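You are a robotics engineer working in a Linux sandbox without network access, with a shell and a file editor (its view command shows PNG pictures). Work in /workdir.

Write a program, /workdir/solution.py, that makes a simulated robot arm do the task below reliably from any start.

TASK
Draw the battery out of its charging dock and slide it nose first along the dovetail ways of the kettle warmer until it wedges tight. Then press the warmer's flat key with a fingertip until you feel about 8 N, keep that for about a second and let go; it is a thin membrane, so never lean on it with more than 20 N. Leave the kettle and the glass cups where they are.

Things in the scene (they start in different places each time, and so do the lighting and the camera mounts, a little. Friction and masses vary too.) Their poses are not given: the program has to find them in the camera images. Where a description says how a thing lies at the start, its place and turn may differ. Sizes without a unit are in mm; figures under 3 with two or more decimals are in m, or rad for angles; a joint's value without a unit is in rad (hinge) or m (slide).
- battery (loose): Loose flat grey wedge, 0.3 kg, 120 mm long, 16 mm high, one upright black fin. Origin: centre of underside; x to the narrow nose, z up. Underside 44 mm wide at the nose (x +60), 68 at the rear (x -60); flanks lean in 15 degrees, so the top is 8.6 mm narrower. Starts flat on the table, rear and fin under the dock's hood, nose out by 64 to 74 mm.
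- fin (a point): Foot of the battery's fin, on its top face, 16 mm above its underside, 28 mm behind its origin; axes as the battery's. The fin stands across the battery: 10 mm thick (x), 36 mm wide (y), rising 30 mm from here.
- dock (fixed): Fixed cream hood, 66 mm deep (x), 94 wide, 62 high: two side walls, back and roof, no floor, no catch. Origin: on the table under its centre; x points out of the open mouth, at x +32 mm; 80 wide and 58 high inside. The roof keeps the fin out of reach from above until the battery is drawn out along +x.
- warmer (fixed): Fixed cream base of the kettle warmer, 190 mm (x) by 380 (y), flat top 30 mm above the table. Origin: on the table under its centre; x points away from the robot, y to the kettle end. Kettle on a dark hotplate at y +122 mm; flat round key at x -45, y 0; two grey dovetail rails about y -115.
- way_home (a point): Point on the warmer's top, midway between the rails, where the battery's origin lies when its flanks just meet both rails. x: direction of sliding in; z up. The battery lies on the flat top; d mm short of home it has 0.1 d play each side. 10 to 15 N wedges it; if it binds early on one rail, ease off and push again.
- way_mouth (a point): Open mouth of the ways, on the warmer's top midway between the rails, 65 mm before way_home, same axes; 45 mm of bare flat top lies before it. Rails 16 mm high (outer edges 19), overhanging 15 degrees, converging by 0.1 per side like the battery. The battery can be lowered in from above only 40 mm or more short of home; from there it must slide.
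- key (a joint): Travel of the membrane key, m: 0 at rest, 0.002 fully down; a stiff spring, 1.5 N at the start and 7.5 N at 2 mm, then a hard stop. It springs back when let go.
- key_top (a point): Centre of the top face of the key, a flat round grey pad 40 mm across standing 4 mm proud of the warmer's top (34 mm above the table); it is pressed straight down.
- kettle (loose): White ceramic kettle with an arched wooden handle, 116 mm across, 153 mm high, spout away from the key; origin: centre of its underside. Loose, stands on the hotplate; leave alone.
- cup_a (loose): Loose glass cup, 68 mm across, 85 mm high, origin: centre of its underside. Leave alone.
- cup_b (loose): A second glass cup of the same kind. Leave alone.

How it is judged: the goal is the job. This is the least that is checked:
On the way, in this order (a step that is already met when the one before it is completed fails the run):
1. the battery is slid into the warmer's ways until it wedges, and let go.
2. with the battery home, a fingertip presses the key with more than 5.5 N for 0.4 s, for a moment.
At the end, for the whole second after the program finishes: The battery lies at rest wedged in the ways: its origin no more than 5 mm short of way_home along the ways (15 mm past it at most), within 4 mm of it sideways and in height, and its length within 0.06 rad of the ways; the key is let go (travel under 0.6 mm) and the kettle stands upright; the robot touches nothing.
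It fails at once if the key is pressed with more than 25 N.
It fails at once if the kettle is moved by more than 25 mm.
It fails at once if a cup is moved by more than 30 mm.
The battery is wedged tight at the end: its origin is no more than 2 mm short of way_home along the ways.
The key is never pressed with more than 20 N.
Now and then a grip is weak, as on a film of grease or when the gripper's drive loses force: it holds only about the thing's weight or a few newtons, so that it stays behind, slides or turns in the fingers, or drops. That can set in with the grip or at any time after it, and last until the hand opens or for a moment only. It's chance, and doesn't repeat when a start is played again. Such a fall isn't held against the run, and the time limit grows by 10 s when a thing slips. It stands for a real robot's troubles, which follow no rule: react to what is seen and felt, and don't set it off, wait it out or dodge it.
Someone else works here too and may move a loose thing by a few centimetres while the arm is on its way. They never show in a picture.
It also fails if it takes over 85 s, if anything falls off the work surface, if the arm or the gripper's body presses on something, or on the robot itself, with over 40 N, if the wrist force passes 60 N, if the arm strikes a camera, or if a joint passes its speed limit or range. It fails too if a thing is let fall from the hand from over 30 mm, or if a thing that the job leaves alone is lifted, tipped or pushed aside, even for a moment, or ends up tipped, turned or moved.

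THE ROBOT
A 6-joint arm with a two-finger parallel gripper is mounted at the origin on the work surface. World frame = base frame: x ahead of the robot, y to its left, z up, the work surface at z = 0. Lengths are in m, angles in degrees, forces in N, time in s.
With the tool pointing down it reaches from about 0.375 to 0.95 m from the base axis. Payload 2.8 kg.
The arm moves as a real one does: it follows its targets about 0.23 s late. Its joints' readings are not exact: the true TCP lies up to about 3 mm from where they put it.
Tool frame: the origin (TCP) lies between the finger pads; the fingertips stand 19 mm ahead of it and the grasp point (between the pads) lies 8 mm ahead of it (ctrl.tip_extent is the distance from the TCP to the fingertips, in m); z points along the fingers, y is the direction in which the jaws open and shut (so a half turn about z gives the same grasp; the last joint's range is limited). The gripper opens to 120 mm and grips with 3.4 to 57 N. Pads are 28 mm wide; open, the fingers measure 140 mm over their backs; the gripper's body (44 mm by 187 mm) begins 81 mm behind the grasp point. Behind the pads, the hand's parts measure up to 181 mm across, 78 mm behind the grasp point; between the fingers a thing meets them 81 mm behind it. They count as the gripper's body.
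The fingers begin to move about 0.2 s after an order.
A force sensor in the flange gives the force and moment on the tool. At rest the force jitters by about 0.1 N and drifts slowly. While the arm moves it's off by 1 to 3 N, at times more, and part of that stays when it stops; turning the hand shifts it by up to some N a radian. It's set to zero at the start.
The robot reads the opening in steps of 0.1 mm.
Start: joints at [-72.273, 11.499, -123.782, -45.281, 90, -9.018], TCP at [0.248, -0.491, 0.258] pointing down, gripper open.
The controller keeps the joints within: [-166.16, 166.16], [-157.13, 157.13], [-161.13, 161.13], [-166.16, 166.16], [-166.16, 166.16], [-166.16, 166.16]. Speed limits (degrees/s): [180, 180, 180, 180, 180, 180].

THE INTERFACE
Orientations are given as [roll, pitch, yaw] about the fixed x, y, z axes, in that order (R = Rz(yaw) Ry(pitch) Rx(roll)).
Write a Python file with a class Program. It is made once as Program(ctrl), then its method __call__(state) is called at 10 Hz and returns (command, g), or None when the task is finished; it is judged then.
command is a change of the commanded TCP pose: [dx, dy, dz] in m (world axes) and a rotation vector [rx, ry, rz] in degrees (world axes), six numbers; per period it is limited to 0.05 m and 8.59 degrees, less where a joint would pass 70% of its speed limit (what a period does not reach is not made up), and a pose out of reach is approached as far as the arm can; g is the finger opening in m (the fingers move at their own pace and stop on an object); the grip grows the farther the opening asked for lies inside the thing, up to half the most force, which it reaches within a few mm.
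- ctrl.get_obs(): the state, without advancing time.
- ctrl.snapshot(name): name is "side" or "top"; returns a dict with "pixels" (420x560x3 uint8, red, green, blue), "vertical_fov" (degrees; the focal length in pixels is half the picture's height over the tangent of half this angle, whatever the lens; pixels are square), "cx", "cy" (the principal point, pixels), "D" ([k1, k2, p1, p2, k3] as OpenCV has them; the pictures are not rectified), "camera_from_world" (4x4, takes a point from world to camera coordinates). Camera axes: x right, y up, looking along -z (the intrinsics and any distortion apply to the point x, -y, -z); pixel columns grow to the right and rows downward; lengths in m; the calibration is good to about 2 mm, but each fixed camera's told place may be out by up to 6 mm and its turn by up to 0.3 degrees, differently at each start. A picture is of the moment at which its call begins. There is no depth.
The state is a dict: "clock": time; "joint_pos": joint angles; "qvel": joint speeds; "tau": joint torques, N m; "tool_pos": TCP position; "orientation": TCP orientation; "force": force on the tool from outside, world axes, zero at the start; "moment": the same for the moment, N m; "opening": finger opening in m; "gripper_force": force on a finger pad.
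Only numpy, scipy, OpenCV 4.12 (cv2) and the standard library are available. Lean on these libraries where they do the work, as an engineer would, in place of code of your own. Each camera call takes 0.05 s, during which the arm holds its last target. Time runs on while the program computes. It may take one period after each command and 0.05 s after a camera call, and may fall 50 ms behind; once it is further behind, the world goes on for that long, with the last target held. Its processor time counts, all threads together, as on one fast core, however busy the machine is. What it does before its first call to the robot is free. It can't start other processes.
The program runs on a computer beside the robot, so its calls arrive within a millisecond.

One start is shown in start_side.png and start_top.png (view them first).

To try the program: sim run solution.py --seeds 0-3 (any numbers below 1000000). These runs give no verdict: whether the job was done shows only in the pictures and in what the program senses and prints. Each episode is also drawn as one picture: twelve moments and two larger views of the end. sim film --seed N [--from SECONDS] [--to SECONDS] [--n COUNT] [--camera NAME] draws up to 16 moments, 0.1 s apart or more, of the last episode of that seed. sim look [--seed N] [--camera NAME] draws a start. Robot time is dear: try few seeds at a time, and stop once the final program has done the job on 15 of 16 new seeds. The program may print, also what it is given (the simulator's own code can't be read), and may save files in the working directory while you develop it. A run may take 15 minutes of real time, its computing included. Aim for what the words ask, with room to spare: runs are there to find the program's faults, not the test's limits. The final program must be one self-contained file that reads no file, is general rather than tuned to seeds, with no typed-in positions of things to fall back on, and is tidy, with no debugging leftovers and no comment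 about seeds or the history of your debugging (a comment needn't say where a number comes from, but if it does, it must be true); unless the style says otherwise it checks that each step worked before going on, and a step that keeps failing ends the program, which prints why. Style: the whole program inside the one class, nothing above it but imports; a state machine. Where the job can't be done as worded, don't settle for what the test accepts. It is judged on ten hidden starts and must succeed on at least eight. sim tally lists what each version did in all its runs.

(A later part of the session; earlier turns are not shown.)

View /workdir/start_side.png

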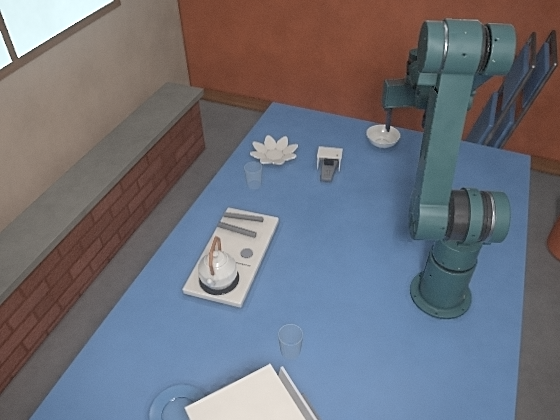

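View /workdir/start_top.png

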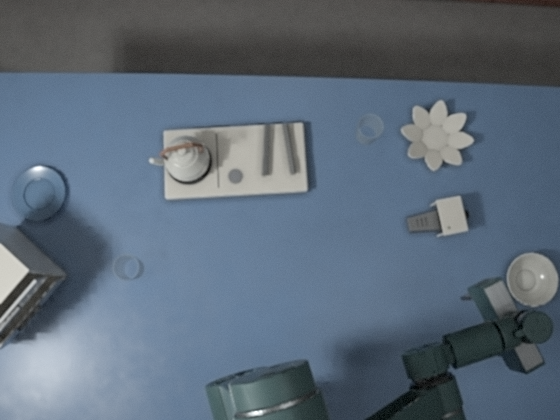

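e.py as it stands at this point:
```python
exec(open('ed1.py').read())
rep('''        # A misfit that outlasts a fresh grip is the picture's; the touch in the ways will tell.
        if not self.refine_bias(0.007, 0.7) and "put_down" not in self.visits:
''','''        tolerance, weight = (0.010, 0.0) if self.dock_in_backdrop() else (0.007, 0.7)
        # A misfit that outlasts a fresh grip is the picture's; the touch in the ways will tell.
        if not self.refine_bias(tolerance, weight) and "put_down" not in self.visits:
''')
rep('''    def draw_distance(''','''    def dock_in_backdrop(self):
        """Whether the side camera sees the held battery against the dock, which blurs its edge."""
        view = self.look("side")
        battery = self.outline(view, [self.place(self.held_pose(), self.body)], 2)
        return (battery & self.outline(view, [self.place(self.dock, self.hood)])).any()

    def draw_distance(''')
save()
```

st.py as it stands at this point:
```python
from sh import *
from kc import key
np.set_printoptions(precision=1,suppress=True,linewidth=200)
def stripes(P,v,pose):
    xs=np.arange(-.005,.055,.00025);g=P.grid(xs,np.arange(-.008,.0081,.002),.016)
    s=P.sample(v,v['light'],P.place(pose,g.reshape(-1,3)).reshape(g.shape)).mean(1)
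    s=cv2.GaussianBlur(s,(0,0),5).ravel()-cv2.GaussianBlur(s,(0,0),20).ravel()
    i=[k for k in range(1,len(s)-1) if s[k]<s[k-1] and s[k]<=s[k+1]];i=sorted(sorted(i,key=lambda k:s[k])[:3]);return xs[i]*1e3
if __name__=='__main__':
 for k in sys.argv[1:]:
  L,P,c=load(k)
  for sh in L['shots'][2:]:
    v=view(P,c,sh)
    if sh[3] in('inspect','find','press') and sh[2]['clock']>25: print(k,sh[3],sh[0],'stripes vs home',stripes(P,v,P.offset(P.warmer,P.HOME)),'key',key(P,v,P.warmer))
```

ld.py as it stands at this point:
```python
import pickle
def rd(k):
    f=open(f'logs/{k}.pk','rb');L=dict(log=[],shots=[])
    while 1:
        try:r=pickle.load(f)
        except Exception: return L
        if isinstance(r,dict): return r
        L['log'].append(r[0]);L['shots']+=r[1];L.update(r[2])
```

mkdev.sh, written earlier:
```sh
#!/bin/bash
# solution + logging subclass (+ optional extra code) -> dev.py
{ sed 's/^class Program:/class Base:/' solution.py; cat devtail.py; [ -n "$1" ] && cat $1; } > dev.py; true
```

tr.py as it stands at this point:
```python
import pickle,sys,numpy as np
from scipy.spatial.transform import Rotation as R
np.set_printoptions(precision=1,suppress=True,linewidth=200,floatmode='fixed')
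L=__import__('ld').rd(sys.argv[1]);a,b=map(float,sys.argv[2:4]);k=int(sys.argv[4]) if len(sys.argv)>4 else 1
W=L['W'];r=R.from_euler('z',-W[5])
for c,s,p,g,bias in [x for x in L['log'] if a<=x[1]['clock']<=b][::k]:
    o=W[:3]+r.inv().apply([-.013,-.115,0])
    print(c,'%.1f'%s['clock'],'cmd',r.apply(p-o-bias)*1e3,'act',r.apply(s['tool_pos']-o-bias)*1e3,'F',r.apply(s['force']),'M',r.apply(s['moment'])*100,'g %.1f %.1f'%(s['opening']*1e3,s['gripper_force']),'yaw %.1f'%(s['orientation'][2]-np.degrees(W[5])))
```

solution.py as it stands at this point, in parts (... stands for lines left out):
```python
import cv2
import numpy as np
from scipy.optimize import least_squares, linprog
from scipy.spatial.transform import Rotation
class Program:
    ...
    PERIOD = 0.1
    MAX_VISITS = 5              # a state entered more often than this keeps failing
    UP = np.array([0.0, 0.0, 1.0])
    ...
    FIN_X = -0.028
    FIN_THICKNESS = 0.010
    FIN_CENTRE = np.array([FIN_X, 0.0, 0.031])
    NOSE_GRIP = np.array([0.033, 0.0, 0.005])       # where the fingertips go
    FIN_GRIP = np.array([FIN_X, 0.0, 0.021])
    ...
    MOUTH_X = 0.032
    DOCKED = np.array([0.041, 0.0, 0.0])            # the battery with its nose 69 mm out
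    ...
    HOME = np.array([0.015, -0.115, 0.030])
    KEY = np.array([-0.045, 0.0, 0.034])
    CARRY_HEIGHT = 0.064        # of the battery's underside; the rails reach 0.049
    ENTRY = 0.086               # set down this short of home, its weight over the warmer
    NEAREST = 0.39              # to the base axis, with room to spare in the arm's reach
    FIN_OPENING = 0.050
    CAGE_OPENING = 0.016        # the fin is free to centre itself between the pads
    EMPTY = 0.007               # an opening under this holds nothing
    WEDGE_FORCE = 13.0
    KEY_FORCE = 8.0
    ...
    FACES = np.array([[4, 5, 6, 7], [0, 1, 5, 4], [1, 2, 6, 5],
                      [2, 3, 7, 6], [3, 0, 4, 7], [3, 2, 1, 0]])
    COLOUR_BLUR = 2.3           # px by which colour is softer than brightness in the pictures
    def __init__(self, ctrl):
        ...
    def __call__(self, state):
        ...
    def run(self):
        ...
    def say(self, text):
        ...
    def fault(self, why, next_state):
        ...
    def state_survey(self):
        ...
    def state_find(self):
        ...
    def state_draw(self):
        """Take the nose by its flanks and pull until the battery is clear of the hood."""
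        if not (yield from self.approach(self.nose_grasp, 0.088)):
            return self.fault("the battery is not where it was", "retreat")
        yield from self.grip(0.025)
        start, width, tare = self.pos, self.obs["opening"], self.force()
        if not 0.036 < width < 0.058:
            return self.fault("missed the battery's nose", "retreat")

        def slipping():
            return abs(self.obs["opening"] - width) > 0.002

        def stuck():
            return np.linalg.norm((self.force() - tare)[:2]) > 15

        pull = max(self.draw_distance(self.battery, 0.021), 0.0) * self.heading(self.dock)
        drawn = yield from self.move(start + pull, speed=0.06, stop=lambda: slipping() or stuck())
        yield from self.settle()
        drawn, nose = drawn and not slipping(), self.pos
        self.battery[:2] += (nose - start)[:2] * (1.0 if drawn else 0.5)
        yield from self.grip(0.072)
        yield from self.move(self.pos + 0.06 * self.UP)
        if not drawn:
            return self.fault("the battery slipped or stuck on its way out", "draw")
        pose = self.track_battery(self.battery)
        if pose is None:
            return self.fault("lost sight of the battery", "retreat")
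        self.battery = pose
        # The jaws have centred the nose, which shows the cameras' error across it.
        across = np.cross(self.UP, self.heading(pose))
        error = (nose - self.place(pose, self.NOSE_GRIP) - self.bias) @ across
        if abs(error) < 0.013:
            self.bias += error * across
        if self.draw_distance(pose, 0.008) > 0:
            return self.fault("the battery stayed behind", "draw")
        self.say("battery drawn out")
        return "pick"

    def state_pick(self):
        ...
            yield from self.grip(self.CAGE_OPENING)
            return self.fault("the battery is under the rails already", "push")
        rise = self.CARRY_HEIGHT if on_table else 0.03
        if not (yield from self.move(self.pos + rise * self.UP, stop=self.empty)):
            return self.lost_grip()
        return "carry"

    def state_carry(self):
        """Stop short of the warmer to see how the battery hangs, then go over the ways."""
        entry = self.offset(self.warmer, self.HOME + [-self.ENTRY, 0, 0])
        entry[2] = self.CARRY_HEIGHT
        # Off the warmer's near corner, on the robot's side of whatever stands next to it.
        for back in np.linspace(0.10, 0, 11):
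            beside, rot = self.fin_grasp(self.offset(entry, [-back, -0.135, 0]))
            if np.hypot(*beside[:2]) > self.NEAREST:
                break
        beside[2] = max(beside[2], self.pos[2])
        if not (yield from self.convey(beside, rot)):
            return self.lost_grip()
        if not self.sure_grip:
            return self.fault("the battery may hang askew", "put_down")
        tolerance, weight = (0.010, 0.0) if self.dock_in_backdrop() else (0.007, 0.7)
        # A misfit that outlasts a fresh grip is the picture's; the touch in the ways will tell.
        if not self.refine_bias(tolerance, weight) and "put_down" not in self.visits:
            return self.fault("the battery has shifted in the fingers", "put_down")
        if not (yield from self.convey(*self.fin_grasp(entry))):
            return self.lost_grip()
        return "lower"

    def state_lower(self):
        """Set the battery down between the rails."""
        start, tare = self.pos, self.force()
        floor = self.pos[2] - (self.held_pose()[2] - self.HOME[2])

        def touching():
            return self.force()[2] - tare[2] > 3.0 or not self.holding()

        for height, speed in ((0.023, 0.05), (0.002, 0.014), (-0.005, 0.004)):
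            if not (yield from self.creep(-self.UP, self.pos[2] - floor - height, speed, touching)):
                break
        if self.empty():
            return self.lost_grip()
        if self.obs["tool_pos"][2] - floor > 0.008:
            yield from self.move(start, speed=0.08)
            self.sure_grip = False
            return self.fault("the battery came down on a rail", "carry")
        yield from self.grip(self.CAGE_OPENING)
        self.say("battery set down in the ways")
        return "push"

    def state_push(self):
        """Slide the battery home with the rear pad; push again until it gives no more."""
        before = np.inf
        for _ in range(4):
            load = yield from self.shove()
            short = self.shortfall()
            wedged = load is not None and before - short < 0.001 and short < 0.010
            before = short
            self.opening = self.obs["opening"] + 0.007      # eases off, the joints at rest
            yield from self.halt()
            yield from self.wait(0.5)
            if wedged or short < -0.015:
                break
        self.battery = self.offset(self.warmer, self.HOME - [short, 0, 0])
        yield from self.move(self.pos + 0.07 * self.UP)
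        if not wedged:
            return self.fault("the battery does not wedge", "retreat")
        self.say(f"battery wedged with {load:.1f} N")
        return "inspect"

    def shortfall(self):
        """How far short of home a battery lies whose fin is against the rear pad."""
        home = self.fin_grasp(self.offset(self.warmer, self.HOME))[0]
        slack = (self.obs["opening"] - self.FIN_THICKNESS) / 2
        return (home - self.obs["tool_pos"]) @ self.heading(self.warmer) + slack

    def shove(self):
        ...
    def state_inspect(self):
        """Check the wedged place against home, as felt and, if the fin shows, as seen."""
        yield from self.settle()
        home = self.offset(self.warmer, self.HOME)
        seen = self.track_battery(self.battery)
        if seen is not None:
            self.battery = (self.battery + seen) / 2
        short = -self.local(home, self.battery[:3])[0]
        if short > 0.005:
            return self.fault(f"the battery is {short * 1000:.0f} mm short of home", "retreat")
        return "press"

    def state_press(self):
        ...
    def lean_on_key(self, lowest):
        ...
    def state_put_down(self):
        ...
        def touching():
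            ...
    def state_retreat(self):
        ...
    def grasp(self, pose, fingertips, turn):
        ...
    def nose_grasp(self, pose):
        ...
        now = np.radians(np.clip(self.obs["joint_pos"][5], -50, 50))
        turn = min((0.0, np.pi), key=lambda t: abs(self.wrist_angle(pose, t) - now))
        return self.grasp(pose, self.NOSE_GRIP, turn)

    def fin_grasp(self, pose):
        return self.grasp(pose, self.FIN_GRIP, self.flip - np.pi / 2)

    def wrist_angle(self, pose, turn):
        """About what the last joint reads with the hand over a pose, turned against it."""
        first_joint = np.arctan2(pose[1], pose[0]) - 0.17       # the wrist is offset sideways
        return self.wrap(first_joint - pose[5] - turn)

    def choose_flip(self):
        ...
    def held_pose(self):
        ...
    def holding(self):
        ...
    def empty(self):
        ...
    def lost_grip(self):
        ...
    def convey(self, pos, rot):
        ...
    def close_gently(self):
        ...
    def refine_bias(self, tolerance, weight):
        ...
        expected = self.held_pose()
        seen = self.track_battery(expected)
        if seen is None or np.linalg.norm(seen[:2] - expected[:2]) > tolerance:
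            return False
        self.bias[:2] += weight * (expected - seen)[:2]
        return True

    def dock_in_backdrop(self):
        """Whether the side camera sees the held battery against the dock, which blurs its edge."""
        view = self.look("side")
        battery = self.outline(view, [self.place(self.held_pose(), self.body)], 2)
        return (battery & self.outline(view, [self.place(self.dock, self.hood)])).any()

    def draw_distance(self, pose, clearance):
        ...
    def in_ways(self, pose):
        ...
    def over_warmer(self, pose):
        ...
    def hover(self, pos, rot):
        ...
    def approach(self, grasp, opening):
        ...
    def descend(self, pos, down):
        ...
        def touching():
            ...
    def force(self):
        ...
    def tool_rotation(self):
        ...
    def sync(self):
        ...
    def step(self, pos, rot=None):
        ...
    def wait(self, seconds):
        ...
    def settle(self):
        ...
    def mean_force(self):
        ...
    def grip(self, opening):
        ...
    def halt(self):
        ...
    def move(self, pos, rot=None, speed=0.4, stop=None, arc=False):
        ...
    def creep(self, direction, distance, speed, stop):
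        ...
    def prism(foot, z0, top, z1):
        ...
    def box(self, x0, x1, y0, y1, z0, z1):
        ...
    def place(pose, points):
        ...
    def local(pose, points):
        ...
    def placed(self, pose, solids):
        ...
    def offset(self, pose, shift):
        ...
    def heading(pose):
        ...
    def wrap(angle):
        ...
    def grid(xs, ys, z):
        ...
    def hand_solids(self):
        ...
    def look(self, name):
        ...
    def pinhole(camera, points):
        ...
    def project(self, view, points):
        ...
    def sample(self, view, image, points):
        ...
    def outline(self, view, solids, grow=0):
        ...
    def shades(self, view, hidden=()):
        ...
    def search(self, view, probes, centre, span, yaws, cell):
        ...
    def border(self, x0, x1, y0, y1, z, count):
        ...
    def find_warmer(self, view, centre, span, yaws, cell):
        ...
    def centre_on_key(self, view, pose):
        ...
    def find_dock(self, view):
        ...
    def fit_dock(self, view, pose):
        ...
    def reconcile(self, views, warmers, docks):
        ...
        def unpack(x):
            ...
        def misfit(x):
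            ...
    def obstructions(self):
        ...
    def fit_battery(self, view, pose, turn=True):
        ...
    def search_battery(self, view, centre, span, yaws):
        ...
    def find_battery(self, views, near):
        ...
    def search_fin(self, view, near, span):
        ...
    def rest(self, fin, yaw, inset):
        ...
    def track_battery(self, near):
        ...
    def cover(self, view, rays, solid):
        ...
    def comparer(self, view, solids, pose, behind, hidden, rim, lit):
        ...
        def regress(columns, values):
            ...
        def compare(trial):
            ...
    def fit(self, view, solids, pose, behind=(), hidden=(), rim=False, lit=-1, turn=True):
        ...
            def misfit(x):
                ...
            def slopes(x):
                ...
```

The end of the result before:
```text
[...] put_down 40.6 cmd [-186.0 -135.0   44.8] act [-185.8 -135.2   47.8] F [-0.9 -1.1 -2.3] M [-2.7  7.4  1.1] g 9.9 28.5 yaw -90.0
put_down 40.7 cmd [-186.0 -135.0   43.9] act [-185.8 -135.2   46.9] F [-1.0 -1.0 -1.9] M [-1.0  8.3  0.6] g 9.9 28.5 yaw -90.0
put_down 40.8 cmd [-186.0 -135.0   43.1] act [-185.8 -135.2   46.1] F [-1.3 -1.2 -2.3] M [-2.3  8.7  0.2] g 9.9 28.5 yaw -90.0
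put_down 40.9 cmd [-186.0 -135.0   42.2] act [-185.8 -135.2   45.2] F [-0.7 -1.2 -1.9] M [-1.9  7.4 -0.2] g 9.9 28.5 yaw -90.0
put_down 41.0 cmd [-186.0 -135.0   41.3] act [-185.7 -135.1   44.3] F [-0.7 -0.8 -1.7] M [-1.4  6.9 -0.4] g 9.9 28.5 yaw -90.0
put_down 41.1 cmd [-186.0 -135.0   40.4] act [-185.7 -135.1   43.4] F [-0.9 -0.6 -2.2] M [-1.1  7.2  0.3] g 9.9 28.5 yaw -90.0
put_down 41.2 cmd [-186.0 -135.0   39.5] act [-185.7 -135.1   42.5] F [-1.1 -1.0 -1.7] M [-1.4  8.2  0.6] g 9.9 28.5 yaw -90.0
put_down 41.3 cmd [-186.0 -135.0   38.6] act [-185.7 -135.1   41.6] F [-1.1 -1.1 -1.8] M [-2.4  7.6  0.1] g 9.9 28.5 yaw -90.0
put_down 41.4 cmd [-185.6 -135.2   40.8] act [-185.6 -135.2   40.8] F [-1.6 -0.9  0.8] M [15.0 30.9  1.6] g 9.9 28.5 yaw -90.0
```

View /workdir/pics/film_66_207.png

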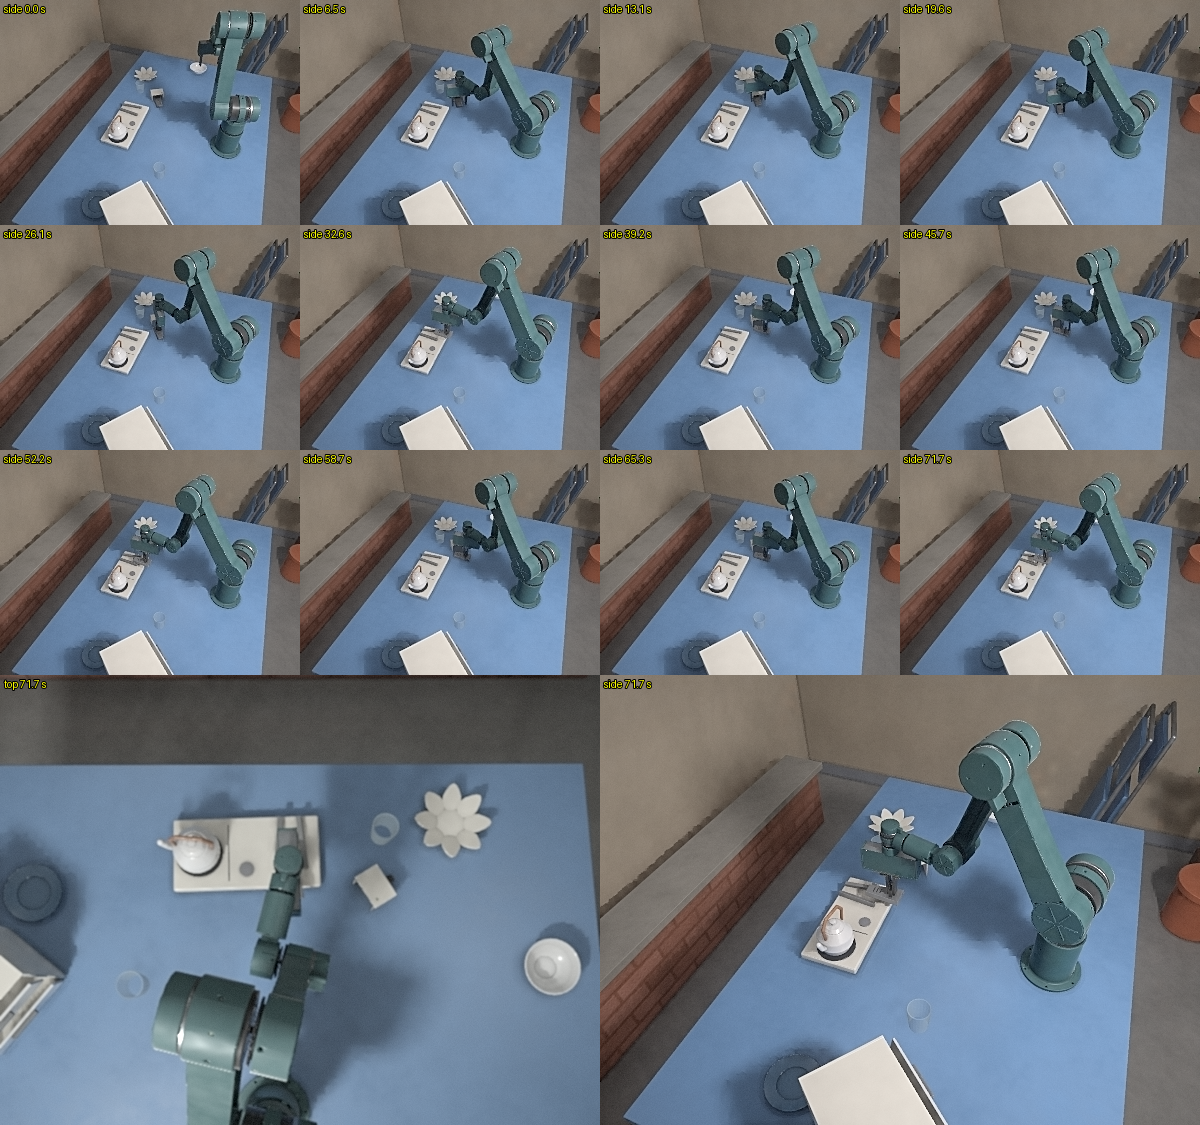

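```bash
cd /workdir; sed -e "s/W=L\['W'\]/W=L['D']/" -e "s/\[-.013,-.115,0\]/[0,0,0]/" tr.py > td.py; python3 td.py 20581848 5.5 10.4; echo; python3 td.py 20268316 6 10.4 2
```

```text
draw 5.6 cmd [77.2  2.9 36.9] act [77.4  2.7 41.3] F [-0.4  1.1  0.6] M [2.1 0.7 0.7] g 88.0 0.0 yaw -179.3
draw 5.7 cmd [77.2  2.9 35.4] act [77.4  2.7 39.8] F [ 0.5 -0.0  0.4] M [ 1.0 -0.6  0.5] g 88.0 0.0 yaw -179.3
draw 5.8 cmd [77.2  2.9 34.0] act [77.4  2.7 38.4] F [-0.2 -0.3  0.4] M [0.5 0.1 0.9] g 88.0 0.0 yaw -179.3
draw 5.9 cmd [77.2  2.9 32.6] act [77.4  2.7 37.0] F [-0.2 -0.1  0.5] M [ 0.9 -0.1  0.6] g 88.0 0.0 yaw -179.3
draw 6.0 cmd [77.2  2.9 31.1] act [77.4  2.7 35.6] F [-0.2 -0.6  0.2] M [0.3 0.4 0.2] g 88.0 0.0 yaw -179.3
draw 6.1 cmd [77.2  2.9 29.7] act [77.4  2.7 34.1] F [ 0.1 -0.0  0.4] M [1.1 0.0 0.4] g 88.0 0.0 yaw -179.3
draw 6.2 cmd [77.2  2.9 28.3] act [77.4  2.7 32.7] F [0.2 0.0 0.5] M [0.4 0.7 0.8] g 88.0 0.0 yaw -179.3
draw 6.3 cmd [77.2  2.9 26.9] act [77.4  2.7 31.3] F [0.0 0.5 0.6] M [1.3 0.1 0.7] g 88.0 0.0 yaw -179.3
draw 6.4 cmd [77.2  2.9 25.4] act [77.4  2.7 29.8] F [0.0 0.4 0.7] M [1.2 0.4 0.8] g 88.0 0.0 yaw -179.3
draw 6.5 cmd [77.2  2.9 24.0] act [77.4  2.7 28.4] F [0.0 0.2 0.5] M [ 1.3  0.3 -0.0] g 88.0 0.0 yaw -179.3
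draw 6.6 cmd [77.2  2.9 24.0] act [77.4  2.7 27.0] F [-0.0 -0.6  0.5] M [-0.4 -0.0 -0.4] g 88.0 0.0 yaw -179.3
draw 6.7 cmd [77.2  2.9 24.0] act [77.4  2.8 25.6] F [ 0.3 -0.3  0.8] M [ 0.2 -0.3 -0.3] g 88.0 0.0 yaw -179.3
draw 6.8 cmd [77.2  2.9 24.0] act [77.5  2.8 24.5] F [-0.2  0.4  0.4] M [0.4 0.2 0.3] g 88.0 0.0 yaw -179.3
draw 6.9 cmd [77.2  2.9 24.0] act [77.4  2.8 24.2] F [-0.0  0.2  0.5] M [0.5 0.2 0.7] g 88.0 0.0 yaw -179.3
draw 7.0 cmd [77.2  2.9 24.0] act [77.4  2.8 24.0] F [-0.1  0.1  0.4] M [0.6 0.3 0.0] g 88.0 0.0 yaw -179.3
draw 7.1 cmd [77.2  2.9 24.0] act [77.4  2.7 24.0] F [ 0.0 -0.0  0.6] M [0.7 0.1 0.4] g 88.0 0.0 yaw -179.3
draw 7.2 cmd [77.2  2.9 24.0] act [77.4  2.7 23.9] F [-0.2  0.4  0.7] M [1.1 0.7 0.5] g 70.3 0.0 yaw -179.3
draw 7.3 cmd [77.2  2.9 24.0] act [77.5  2.7 23.9] F [-0.6 -0.1 -0.7] M [-6.9  3.2  2.8] g 45.2 27.4 yaw -179.3
draw 7.4 cmd [77.2  2.9 24.0] act [77.5  2.8 23.8] F [-0.1  0.3  0.2] M [-3.7  2.6  1.4] g 44.9 27.3 yaw -179.3
draw 7.5 cmd [77.2  2.9 24.0] act [77.3  2.5 24.2] F [ 3.8  2.1 12.0] M [ 30.3 -67.6  -5.7] g 44.5 29.2 yaw -179.4
draw 7.6 cmd [77.7  2.9 24.0] act [74.7  0.2 27.0] F [ 4.4  0.5 17.8] M [-10.1 -64.0  -0.6] g 41.3 29.9 yaw -179.3
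draw 7.7 cmd [79.1  2.9 24.0] act [74.9  0.2 26.9] F [ 4.7  0.5 16.6] M [ -5.9 -77.2  -1.9] g 41.4 29.8 yaw -179.3
draw 7.8 cmd [81.4  2.9 24.0] act [74.9  0.2 26.9] F [ 4.9  0.5 16.9] M [ -5.7 -74.7  -1.3] g 41.4 29.8 yaw -179.3
draw 7.9 cmd [84.5  2.9 24.0] act [74.9  0.1 26.9] F [ 3.5  1.0 15.1] M [ 11.1 -52.3  -3.1] g 41.4 29.5 yaw -179.3
draw 8.0 cmd [88.3  2.9 24.0] act [75.0  0.1 26.9] F [ 3.2  2.9 13.1] M [ 50.4 -54.5  -7.1] g 41.3 29.3 yaw -179.4
draw 8.1 cmd [92.9  2.9 24.0] act [75.8 -0.2 27.3] F [ 3.0  3.1 13.8] M [ 62.7 -44.8  -7.7] g 41.0 29.3 yaw -179.4
draw 8.2 cmd [97.9  2.9 24.0] act [78.2 -0.4 27.5] F [ 2.2  2.6 16.0] M [ 64.1 -35.2  -9.2] g 40.4 29.5 yaw -179.4
draw 8.3 cmd [103.3   2.9  24.0] act [81.9 -0.3 27.2] F [ 2.0  3.5 15.2] M [ 66.7 -35.0  -7.9] g 39.9 29.5 yaw -179.4
draw 8.4 cmd [86.4 -0.3 26.9] act [86.4 -0.3 26.9] F [ 2.4  3.0 15.3] M [ 63.6 -36.2  -7.2] g 39.1 29.5 yaw -179.4
draw 8.5 cmd [86.4 -0.3 26.9] act [90.7 -0.3 26.6] F [-0.4  2.2 13.6] M [37.9 34.6 -9.6] g 38.5 29.1 yaw -179.4
draw 8.6 cmd [86.4 -0.3 26.9] act [90.9 -0.6 26.6] F [ 2.3  2.9 15.8] M [ 54.8 -24.9  -8.1] g 38.5 29.5 yaw -179.4
draw 8.7 cmd [86.4 -0.3 26.9] act [90.6 -1.9 26.5] F [12.6  6.0 26.9] M [ 128.2 -244.2  -23.1] g 38.5 31.5 yaw -179.4
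draw 8.8 cmd [86.4 -0.3 26.9] act [90.5 -2.6 26.5] F [17.9  7.6 31.7] M [ 158.2 -361.3  -26.0] g 38.5 32.5 yaw -179.4
draw 8.9 cmd [86.4 -0.3 26.9] act [90.5 -2.9 26.5] F [20.9  8.0 33.9] M [ 172.5 -414.5  -27.0] g 38.5 32.9 yaw -179.4
draw 9.0 cmd [90.4 -3.2 26.5] act [90.4 -3.2 26.5] F [21.9  8.3 34.3] M [ 177.5 -431.7  -26.8] g 38.5 33.0 yaw -179.4
draw 9.1 cmd [90.4 -3.2 26.5] act [90.4 -3.3 26.5] F [22.7  8.8 35.2] M [ 182.2 -442.8  -26.5] g 38.5 33.1 yaw -179.4
draw 9.2 cmd [90.4 -3.2 26.5] act [90.4 -3.3 26.5] F [22.7  8.8 35.6] M [ 185.2 -447.2  -27.0] g 38.5 33.2 yaw -179.4
draw 9.3 cmd [90.4 -3.2 26.5] act [88.5 -2.1 25.3] F [0.6 2.2 0.1] M [17.5 -4.4  1.0] g 56.2 0.0 yaw -179.3
draw 9.4 cmd [90.4 -3.2 26.5] act [88.4 -2.1 24.8] F [ 0.3  1.7 -0.6] M [11.8  1.8  0.4] g 70.0 0.0 yaw -179.3
draw 9.5 cmd [90.4 -3.2 26.5] act [88.6 -2.5 25.0] F [ 0.2 -0.5  0.0] M [-1.9  0.4 -1.0] g 71.8 0.0 yaw -179.2
draw 9.6 cmd [90.4 -3.2 26.5] act [87.8 -2.0 25.7] F [ 0.0 -0.7  0.2] M [-1.8  0.1 -0.3] g 72.0 0.0 yaw -179.2
draw 9.7 cmd [90.4 -3.2 30.5] act [87.2 -1.5 26.3] F [-0.1 -0.3  0.1] M [-0.3  0.3 -0.2] g 72.0 0.0 yaw -179.3
draw 9.8 cmd [90.4 -3.2 41.5] act [86.8 -1.0 26.6] F [-0.2 -0.0 -0.2] M [ 1.4  1.5 -0.6] g 72.0 0.0 yaw -179.3
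draw 9.9 cmd [90.4 -3.2 56.5] act [86.3 -1.0 28.2] F [ 0.0 -0.5 -0.8] M [1.2 0.4 0.2] g 72.0 0.0 yaw -179.3
draw 10.0 cmd [90.4 -3.2 71.5] act [84.7 -1.7 34.0] F [ 0.9  0.5 -1.0] M [ 2.3 -0.7  0.8] g 72.0 0.0 yaw -179.4
draw 10.1 cmd [90.4 -3.2 82.5] act [83.7 -2.1 44.5] F [-0.1  0.2 -1.2] M [ 2.1  1.8 -0.5] g 72.0 0.0 yaw -179.4
draw 10.2 cmd [90.4 -3.2 86.5] act [83.8 -2.1 57.1] F [ 0.6  0.9 -0.6] M [ 3.0  0.9 -0.1] g 72.0 0.0 yaw -179.4
draw 10.3 cmd [90.4 -3.2 89.9] act [83.3 -2.4 70.2] F [ 0.1 -0.2 -0.5] M [1.6 0.7 0.0] g 72.0 0.0 yaw -179.4
draw 10.4 cmd [90.4 -3.2 96.6] act [83.3 -2.4 80.1] F [ 0.2 -0.5  0.1] M [-0.1  2.4 -0.1] g 72.0 0.0 yaw -179.4

draw 6.0 cmd [77.1  2.9 33.0] act [77.4  2.8 37.6] F [-0.1 -0.3  0.2] M [0.0 0.1 0.7] g 88.0 0.0 yaw -179.3
draw 6.2 cmd [77.1  2.9 30.0] act [77.4  2.8 34.6] F [-0.1  0.3  0.6] M [ 1.2 -0.1  1.1] g 88.0 0.0 yaw -179.3
draw 6.4 cmd [77.1  2.9 27.0] act [77.4  2.8 31.6] F [-0.1  0.0  0.5] M [0.5 0.8 0.9] g 88.0 0.0 yaw -179.3
draw 6.6 cmd [77.1  2.9 24.0] act [77.3  2.8 28.6] F [-0.1 -0.5  0.9] M [-0.2  0.1  0.3] g 88.0 0.0 yaw -179.3
draw 6.8 cmd [77.1  2.9 24.0] act [77.4  2.8 25.6] F [0.0 0.1 0.5] M [ 0.2  0.1 -0.2] g 88.0 0.0 yaw -179.3
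draw 7.0 cmd [77.1  2.9 24.0] act [77.4  2.8 24.2] F [-0.0  0.3  0.4] M [0.7 0.8 0.2] g 88.0 0.0 yaw -179.3
draw 7.2 cmd [77.1  2.9 24.0] act [77.3  2.8 24.0] F [-0.2  0.3  0.5] M [ 1.0  0.5 -0.1] g 88.0 0.0 yaw -179.3
draw 7.4 cmd [77.1  2.9 24.0] act [77.4  2.7 23.9] F [-0.6 -0.2 -0.9] M [-6.2  4.1  2.6] g 45.2 27.4 yaw -179.3
draw 7.6 cmd [77.1  2.9 24.0] act [77.5  2.8 23.8] F [-0.3  0.4 -0.2] M [-3.7  2.2  1.0] g 44.9 27.3 yaw -179.3
draw 7.8 cmd [79.0  2.9 24.0] act [77.5  2.8 23.8] F [-0.5  0.3 -0.2] M [-3.2  2.1  1.4] g 44.9 27.3 yaw -179.3
draw 8.0 cmd [84.4  2.9 24.0] act [77.4  2.7 23.9] F [-0.2  1.0 -1.1] M [ 4.3 -2.0 -0.6] g 44.9 27.2 yaw -179.3
draw 8.2 cmd [92.8  2.9 24.0] act [79.1  1.4 24.7] F [-1.5 -0.2 -1.1] M [ 1.5  8.2 -0.0] g 44.9 27.1 yaw -179.3
draw 8.4 cmd [103.3   2.9  24.0] act [87.3  2.3 23.8] F [-1.1 -0.4  0.5] M [ 0.5 18.5 -0.5] g 44.9 27.4 yaw -179.3
draw 8.6 cmd [114.6   2.9  24.0] act [96.4  2.4 23.7] F [-1.2 -0.1  5.0] M [-0.0 41.3  0.9] g 44.9 28.0 yaw -179.3
draw 8.8 cmd [125.7   2.9  24.0] act [106.8   2.3  23.7] F [-2.5  0.5  6.7] M [ 1.4 50.6 -0.3] g 44.9 28.2 yaw -179.3
draw 9.0 cmd [135.2   2.9  24.0] act [117.9   2.3  23.7] F [-3.0  0.1  7.4] M [ 3.2 49.3  0.6] g 44.9 28.2 yaw -179.3
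draw 9.2 cmd [142.2   2.9  24.0] act [128.3   2.3  23.7] F [-1.6  0.2  6.6] M [ 1.4 46.2  0.0] g 44.9 28.1 yaw -179.3
draw 9.4 cmd [145.9   2.9  24.0] act [137.0   2.3  23.8] F [-2.0  0.5  4.9] M [ 1.7 39.0 -0.1] g 44.9 27.9 yaw -179.3
draw 9.6 cmd [146.4   2.9  24.0] act [142.9   2.4  23.8] F [-1.9 -0.1  4.9] M [ 2.4 35.4 -0.2] g 44.9 27.9 yaw -179.3
draw 9.8 cmd [146.4   2.9  24.0] act [145.5   2.5  23.8] F [-2.1 -0.4  4.6] M [-0.8 37.1 -0.7] g 44.9 27.9 yaw -179.3
draw 10.0 cmd [146.4   2.9  24.0] act [146.1   2.6  23.8] F [-2.2 -0.5  4.7] M [-2.2 37.4 -0.2] g 44.9 27.9 yaw -179.3
draw 10.2 cmd [146.4   2.9  24.0] act [146.2   2.6  23.8] F [-2.1 -0.4  4.6] M [-2.0 37.0 -0.1] g 44.9 27.9 yaw -179.3
draw 10.4 cmd [146.4   2.9  24.0] act [147.9   3.2  22.8] F [-0.1  0.4  0.2] M [ 3.5 -0.8 -0.6] g 62.3 0.0 yaw -179.3
```

```bash
cd /workdir; cp solution.py v17.py; cat > e.py <<'EOF'
exec(open('ed1.py').read())
rep('''        yield from self.settle()
        drawn, nose = drawn and not slipping(), self.pos
''','''        if drawn:                       # else let go at once: slippery flanks wedge the hand up
            yield from self.settle()
        drawn, nose = drawn and not slipping(), self.pos
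''')
method('state_carry','''
    def state_carry(self):
        """Stop short of the warmer to see how the battery hangs, then go over the ways."""
        entry = self.offset(self.warmer, self.HOME + [-self.ENTRY, 0, 0])
        entry[2] = self.CARRY_HEIGHT
        # Off the warmer's near corner, on the robot's side of whatever stands next to it.
        beside, rot = self.backed_off(self.offset(entry, [0, -0.135, 0]), 0.10)
        beside[2] = max(beside[2], self.pos[2])
        if not (yield from self.convey(beside, rot)):
            return self.lost_grip()
        if not self.sure_grip:
            return self.fault("the battery may hang askew", "put_down")
        # A misfit that outlasts a fresh grip is the picture's; the touch in the ways will tell.
        if not self.refine_bias(0.008, 0.9) and "put_down" not in self.visits:
            return self.fault("the battery has shifted in the fingers", "put_down")
        if not (yield from self.convey(*self.backed_off(entry, self.RUN_UP))):
            return self.lost_grip()
        return "lower"
''')
method('state_lower','''
    def state_lower(self):
        """Set the battery down between the rails; if it meets one, try to either side."""
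        across = np.cross(self.UP, self.heading(self.warmer))
        for attempt in range(3):
            start = self.pos
            height, load = yield from self.glide_in()
            if self.empty():
                return self.lost_grip()
            if height < 0.008:
                yield from self.grip(self.CAGE_OPENING)
                self.say("battery set down in the ways")
                return "push"
            yield from self.move(start, speed=0.08)
            if attempt == 2 or not self.holding():
                break
            self.say("the battery came down on a rail; stepping aside")
            shift = np.copysign(0.004, load @ across) * across if attempt == 0 else -2 * shift
            self.bias += shift
            yield from self.move(start + shift)
            yield from self.settle()
        self.sure_grip = False
        return self.fault("the battery does not go down between the rails", "carry")

    def glide_in(self):
        """Go down where the ways are wide, then on a slant to the entry, until a touch.

        Returns how high over the warmer the battery stopped, and the force that it met.
        """
        seat = self.fin_grasp(self.offset(self.warmer, self.HOME + [-self.ENTRY, 0, 0]))[0]
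        wide, tare = np.append(self.pos[:2], seat[2]), self.force()

        def touching():
            return self.force()[2] - tare[2] > 3.0 or not self.holding()

        for base, height, sink in ((wide, 0.023, 0.05), (wide, 0.015, 0.012),
                                   (seat, 0.003, 0.012), (seat, -0.005, 0.004)):
            leg = base + height * self.UP - self.pos
            length = np.linalg.norm(leg)
            if not (yield from self.creep(leg / length, length, sink * length / -leg[2], touching)):
                break
        return self.obs["tool_pos"][2] - seat[2], self.force() - tare
''')
method('dock_in_backdrop','')
rep('''    def wrist_angle(self''','''    def backed_off(self, pose, most):
        """The fin grasp for a pose drawn back by up to so much, as the arm's reach allows."""
        for back in np.linspace(most, 0, 11):
            pos, rot = self.fin_grasp(self.offset(pose, [-back, 0, 0]))
            if np.hypot(*pos[:2]) > self.NEAREST:
                break
        return pos, rot

    def wrist_angle(self''')
rep('''    NEAREST =''','''    RUN_UP = 0.026              # passes the rails' lips this much farther back, for more play
    NEAREST =''')
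save()
EOF
python3 e.py; awk 'length>100{print FILENAME": "FNR": "length}' solution.py; ./mkdev.sh; cat > injH.py <<'EOF'
_P = Program
class Program(_P):
    def refine_bias(s, tol, w):
        r = super().refine_bias(tol, w)
        if s.cur == 'carry' and s.visits['carry'] == 1: s.bias[1] -= 0.0095
        return r
EOF
{ cat dev.py injH.py; } > devH.py; (sim run devH.py --seeds 7 > o2 &) ; sim run dev.py --seeds 207 > o1; sleep 20; cat o1 o2| grep -v "draw track\|drawn\|  find\|printed"
```

```text
solution.py: 124: 101
solution.py: 773: 102
solution.py: 858: 101
solution.py: 880: 101
solution.py: 938: 102
seed 207: ran (53.97 s, 0.17 s of it while the program computed)
  peaks (forces smoothed over 0.04 s; joint_speed as a share of its limit): {'wrist_N': 18.18, 'joint_speed': 0.42}
    /workdir/logs/20973046.pk
    [ 14.2 s]   pick track [-1.5  0.2  0.   0.   0.   0.6] sc 0.82 bias [0.3 0.2 0. ]
    [ 15.2 s]   pick track [-3.4  0.5  0.   0.   0.   0.4] sc 0.66 bias [0.3 0.2 0. ]
    [ 18.3 s]   pick track [-3.5  1.8 -0.   0.  -0.1  0. ] sc 0.58 bias [0.3 0.2 0. ]
    [ 22.0 s]   carry track [ 1.9  5.3  0.  -0.  -0.1  0. ] sc 0.36 bias [0.  4.1 0. ]
    [ 27.3 s] battery set down in the ways
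    [ 38.1 s]   shove 13.128371834576054 short -1.66 off [ 4.7 -0.6 -1. ]
    [ 42.5 s]   shove 13.939221487934837 short -1.62 off [ 8.3 -0.1 -0.8]
    [ 43.7 s] battery wedged with 13.9 N
    [ 44.4 s]   inspect track [-0.9  2.   0.   0.   0.   0. ] sc 0.57 bias [-1.5 -0.7  0. ]
    [ 52.7 s] key pressed with 8.0 N and let go; done
1 run
seed 7: ran (55.76 s, 0.26 s of it while the program computed)
  peaks (forces smoothed over 0.04 s; joint_speed as a share of its limit): {'wrist_N': 20.35, 'joint_speed': 0.44}
    /workdir/logs/20973325.pk
    [ 14.0 s]   pick track [-0.1  0.7  0.   0.   0.  -2.2] sc 0.76 bias [-5.3  1.9  0. ]
    [ 15.1 s]   pick track [-1.2  0.6  0.   0.   0.  -2.7] sc 0.74 bias [-5.3  1.9  0. ]
    [ 18.2 s]   pick track [-0.7  1.7  0.   0.1  0.1  0. ] sc 0.62 bias [-5.3  1.9  0. ]
    [ 22.0 s]   carry track [-1.4 -1.6 -0.   0.   0.   0. ] sc 0.64 bias [-3.5  2.   0. ]
    [ 25.2 s] the battery came down on a rail; stepping aside
    [ 29.5 s] battery set down in the ways
    [ 38.2 s]   shove 14.284737023946505 short -0.18 off [3.2 0.3 3.7]
    [ 44.1 s]   shove 12.896298967345162 short -0.18 off [6.8 0.7 1.7]
    [ 45.3 s] battery wedged with 12.9 N
    [ 46.2 s]   inspect track [0. 0. 0. 0. 0. 0.] sc 0.61 bias [-1.7 -2.3  0. ]
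    [ 54.5 s] key pressed with 8.4 N and let go; done
1 run
```

```bash
cd /workdir; python3 st.py 20973046 20973325 | grep inspect; python3 tr.py 20973046 23.8 27.3 2; for n in 124 773 858 880 938; do sed -n "$n,$((n+1))p" solution.py; done; python3 -m pyflakes solution.py 2>&1 | head
```

```text
20973046 inspect side stripes vs home [-3.  24.5 36.8] key [ 0.1 -0.  20.5]
20973325 inspect side stripes vs home [12.3 24.8 36.8] key [ 0.2 -0.1 20.3]
lower 23.8 cmd [-112.0    0.0   93.0] act [-112.6    0.5  102.0] F [-0.5 -1.4 -1.8] M [-3.4  5.5 -0.3] g 9.9 28.4 yaw -90.0
lower 24.0 cmd [-112.0    0.0   90.7] act [-112.9    0.6   96.0] F [-0.3 -1.2 -1.3] M [-4.2  4.3  0.6] g 9.9 28.4 yaw -90.0
lower 24.2 cmd [-112.0    0.0   88.4] act [-112.3    0.4   92.0] F [-0.6 -1.0 -2.3] M [-2.5  6.7  0.3] g 9.9 28.4 yaw -90.0
lower 24.4 cmd [-112.0    0.0   86.1] act [-112.0    0.3   89.7] F [-0.8 -0.9 -1.9] M [-1.7  7.5  0.5] g 9.9 28.4 yaw -90.0
lower 24.6 cmd [-109.6    0.0   83.9] act [-112.1    0.4   87.3] F [-0.8 -0.9 -2.2] M [-2.0  8.0  0.7] g 9.9 28.4 yaw -90.0
lower 24.8 cmd [-104.9    0.0   81.7] act [-111.1    0.2   85.1] F [-1.0 -1.3 -2.3] M [-6.5  9.2 -0.5] g 9.9 28.4 yaw -90.0
lower 25.0 cmd [-100.2    0.0   79.5] act [-107.0    0.4   83.2] F [-0.5 -1.0 -2.0] M [-2.2  9.1  0.3] g 9.9 28.4 yaw -90.0
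lower 25.2 cmd [-95.5   0.0  77.4] act [-101.8    0.1   81.7] F [-0.9 -1.0 -2.6] M [-1.9  9.8  0.9] g 9.9 28.4 yaw -90.0
lower 25.4 cmd [-90.7   0.0  75.2] act [-97.7   0.1  79.0] F [-1.6 -0.8 -2.9] M [-1.0 10.4  0.1] g 9.9 28.4 yaw -90.0
lower 25.6 cmd [-86.0   0.0  73.0] act [-93.3   0.2  76.5] F [-0.8 -0.8 -2.2] M [-2.6  8.8 -0.7] g 9.9 28.4 yaw -90.0
lower 25.8 cmd [-86.0   0.0  72.2] act [-88.8   0.2  74.2] F [-0.7 -1.1 -2.7] M [-3.4  8.0  0.1] g 9.9 28.4 yaw -90.0
lower 26.0 cmd [-86.0   0.0  71.5] act [-86.6   0.3  72.7] F [-0.8 -1.0 -2.3] M [-1.9  6.9  0.2] g 9.9 28.4 yaw -90.0
lower 26.2 cmd [-86.0   0.0  70.7] act [-86.4   0.3  71.6] F [-0.8 -1.0 -2.7] M [-1.7  7.9 -0.1] g 9.9 28.4 yaw -90.0
lower 26.4 cmd [-86.0   0.0  70.0] act [-86.7   0.4  70.4] F [-0.9 -1.0 -2.3] M [-2.2  7.4  0.3] g 9.9 28.4 yaw -90.0
lower 26.6 cmd [-86.6   0.4  70.3] act [-86.5   0.3  70.3] F [-4.3 -0.7  5.6] M [19.7 75.7  8.4] g 9.9 28.5 yaw -90.0
lower 26.8 cmd [-86.6   0.4  70.3] act [-86.3   0.3  70.3] F [-4.2 -0.5  5.2] M [22.6 82.3 10.0] g 9.9 28.5 yaw -90.0
lower 27.0 cmd [-86.6   0.4  70.3] act [-85.8   0.1  70.6] F [-1.1 -1.4  0.7] M [-4.3  3.7 -0.0] g 15.9 0.0 yaw -90.0
lower 27.2 cmd [-86.6   0.4  70.3] act [-85.5   0.2  70.8] F [-0.9 -1.6  0.7] M [-4.4  3.3  0.2] g 16.0 0.0 yaw -90.0
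        docks = [self.fit_dock(view, dock + pose - warmers[0]) for view, pose in zip(views, warmers)]
        self.reconcile(views, warmers, docks)
            x, y, radius = least_squares(lambda c: (spokes[:, :2] @ c[:2] + c[2] - rim)[sharp] * 2000,
                                         [0, 0, 0.02], loss="cauchy", x_scale=0.001).x
            score, level = self.search_fin(side, self.offset(self.warmer, self.HOME + [along, 0, 0]),
                                           0.015)
        layers = [self.grid(self.FIN_X + np.array([-0.004, 0.004]), np.linspace(-0.016, 0.016, 5), z)
                  for z in (0.02, 0.031, 0.042)]
        rays = cv2.undistortPoints(pixels, view["K"], view["D"])[:, 0].T * np.float32(view["K"][0, 0])
        around = self.outline(view, own, 6)
solution.py:237:90: undefined name 'shift'
```

```bash
cd /workdir; cat > e.py <<'EOF'
exec(open('ed1.py').read())
rep('''        across = np.cross(self.UP, self.heading(self.warmer))
        for attempt in range(3):
''','''        shift = 0.004 * np.cross(self.UP, self.heading(self.warmer))
        for attempt in range(3):
''')
rep('''            shift = np.copysign(0.004, load @ across) * across if attempt == 0 else -2 * shift
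''','''            shift *= np.copysign(1, load @ shift) if attempt == 0 else -2    # first as pushed
''')
rep('''        docks = [self.fit_dock(view, dock + pose - warmers[0]) for view, pose in zip(views, warmers)]
''','''        docks = [self.fit_dock(view, dock + pose - warmers[0])
                 for view, pose in zip(views, warmers)]
''')
rep('''            x, y, radius = least_squares(lambda c: (spokes[:, :2] @ c[:2] + c[2] - rim)[sharp] * 2000,
                                         [0, 0, 0.02], loss="cauchy", x_scale=0.001).x
''','''            x, y, radius = least_squares(
                lambda c: (spokes[:, :2] @ c[:2] + c[2] - rim)[sharp] * 2000,
                [0, 0, 0.02], loss="cauchy", x_scale=0.001).x
''')
rep('''            score, level = self.search_fin(side, self.offset(self.warmer, self.HOME + [along, 0, 0]),
                                           0.015)
''','''            centred = self.offset(self.warmer, self.HOME + [along, 0, 0])
            score, level = self.search_fin(side, centred, 0.015)
''')
rep('''        layers = [self.grid(self.FIN_X + np.array([-0.004, 0.004]), np.linspace(-0.016, 0.016, 5), z)
                  for z in (0.02, 0.031, 0.042)]
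''','''        xs, ys = self.FIN_X + np.array([-0.004, 0.004]), np.linspace(-0.016, 0.016, 5)
        layers = [self.grid(xs, ys, z) for z in (0.02, 0.031, 0.042)]
''')
rep('''        rays = cv2.undistortPoints(pixels, view["K"], view["D"])[:, 0].T * np.float32(view["K"][0, 0])
''','''        rays = cv2.undistortPoints(pixels, view["K"], view["D"])[:, 0].T
        rays = rays * np.float32(view["K"][0, 0])
''')
rep('''        return "press"

    def state_press''','''        self.say(f"battery at home ({-short * 1000:+.1f} mm along the ways)")
        return "press"

    def state_press''')
save()
EOF
python3 e.py; python3 -m pyflakes solution.py; sim run solution.py --seeds 300-303 > f1; cat f1
```

```text
seed 300: ran (52.64 s, 0.34 s of it while the program computed)
  peaks (forces smoothed over 0.04 s; joint_speed as a share of its limit): {'wrist_N': 25.98, 'joint_speed': 0.47}
  printed:
    [ 11.1 s] battery drawn out
    [ 26.6 s] battery set down in the ways
    [ 42.1 s] battery wedged with 12.2 N
    [ 43.0 s] battery at home (-0.7 mm along the ways)
    [ 51.3 s] key pressed with 8.2 N and let go; done
seed 301: ran (51.43 s, 0.33 s of it while the program computed)
  peaks (forces smoothed over 0.04 s; joint_speed as a share of its limit): {'wrist_N': 21.37, 'joint_speed': 0.44}
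  printed:
    [ 10.6 s] battery drawn out
    [ 26.1 s] battery set down in the ways
    [ 40.9 s] battery wedged with 13.4 N
    [ 41.8 s] battery at home (-0.7 mm along the ways)
    [ 50.1 s] key pressed with 8.4 N and let go; done
seed 302: ran (53.51 s, 0.31 s of it while the program computed)
  peaks (forces smoothed over 0.04 s; joint_speed as a share of its limit): {'wrist_N': 24.04, 'joint_speed': 0.48}
  printed:
    [ 11.3 s] battery drawn out
    [ 27.4 s] battery set down in the ways
    [ 43.0 s] battery wedged with 14.0 N
    [ 43.9 s] battery at home (-0.1 mm along the ways)
    [ 52.2 s] key pressed with 8.2 N and let go; done
seed 303: ran (52.7 s, 0.2 s of it while the program computed)
  peaks (forces smoothed over 0.04 s; joint_speed as a share of its limit): {'wrist_N': 20.38, 'joint_speed': 0.48}
  printed:
    [ 11.0 s] battery drawn out
    [ 26.9 s] battery set down in the ways
    [ 42.5 s] battery wedged with 13.0 N
    [ 43.1 s] battery at home (+0.8 mm along the ways)
    [ 51.4 s] key pressed with 8.4 N and let go; done
seed 300 drawn, picture: /workdir/pics/film_72_300.png
seed 301 drawn, picture: /workdir/pics/film_72_301.png
seed 302 drawn, picture: /workdir/pics/film_72_302.png
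seed 303 drawn, picture: /workdir/pics/film_72_303.png
4 run
```

```bash
cd /workdir; cp pics/film_72_300.png pics/keep300.png; ./mkdev.sh; sim run dev.py --seeds 300 > o1; grep "peaks\|shove\|logs" o1; id=$(grep -o 'logs/[0-9]*' o1|cut -d/ -f2); python3 st.py $id; python3 -c "
import ld,numpy as np
L=ld.rd($id);d={}
for c,s,*_ in L['log']: d[c]=max(d.get(c,(0,0)),(round(float(np.linalg.norm(s['force'])),1),s['clock']))
print(d)"
```

View /workdir/pics/keep300.png

```text
  peaks (forces smoothed over 0.04 s; joint_speed as a share of its limit): {'wrist_N': 26.28, 'joint_speed': 0.47}
    /workdir/logs/21140268.pk
    [ 36.2 s]   shove 13.848516855558515 short 1.01 off [2.  0.3 8.5]
    [ 41.9 s]   shove 13.04502183891866 short 0.95 off [5.7 0.3 6.5]
21140268 inspect side stripes vs home [11.5 24.  36.5] key [-0.5 -0.2 20.2]
{'survey': (0, 0), 'find': (1.7, 0.1), 'draw': (8.6, 9.225), 'pick': (5.9, 17.775), 'carry': (4.5, 19.825), 'lower': (10.6, 26.175), 'push': (25.8, 27.975), 'inspect': (1.7, 43.275), 'press': (11.6, 51.025)}
```

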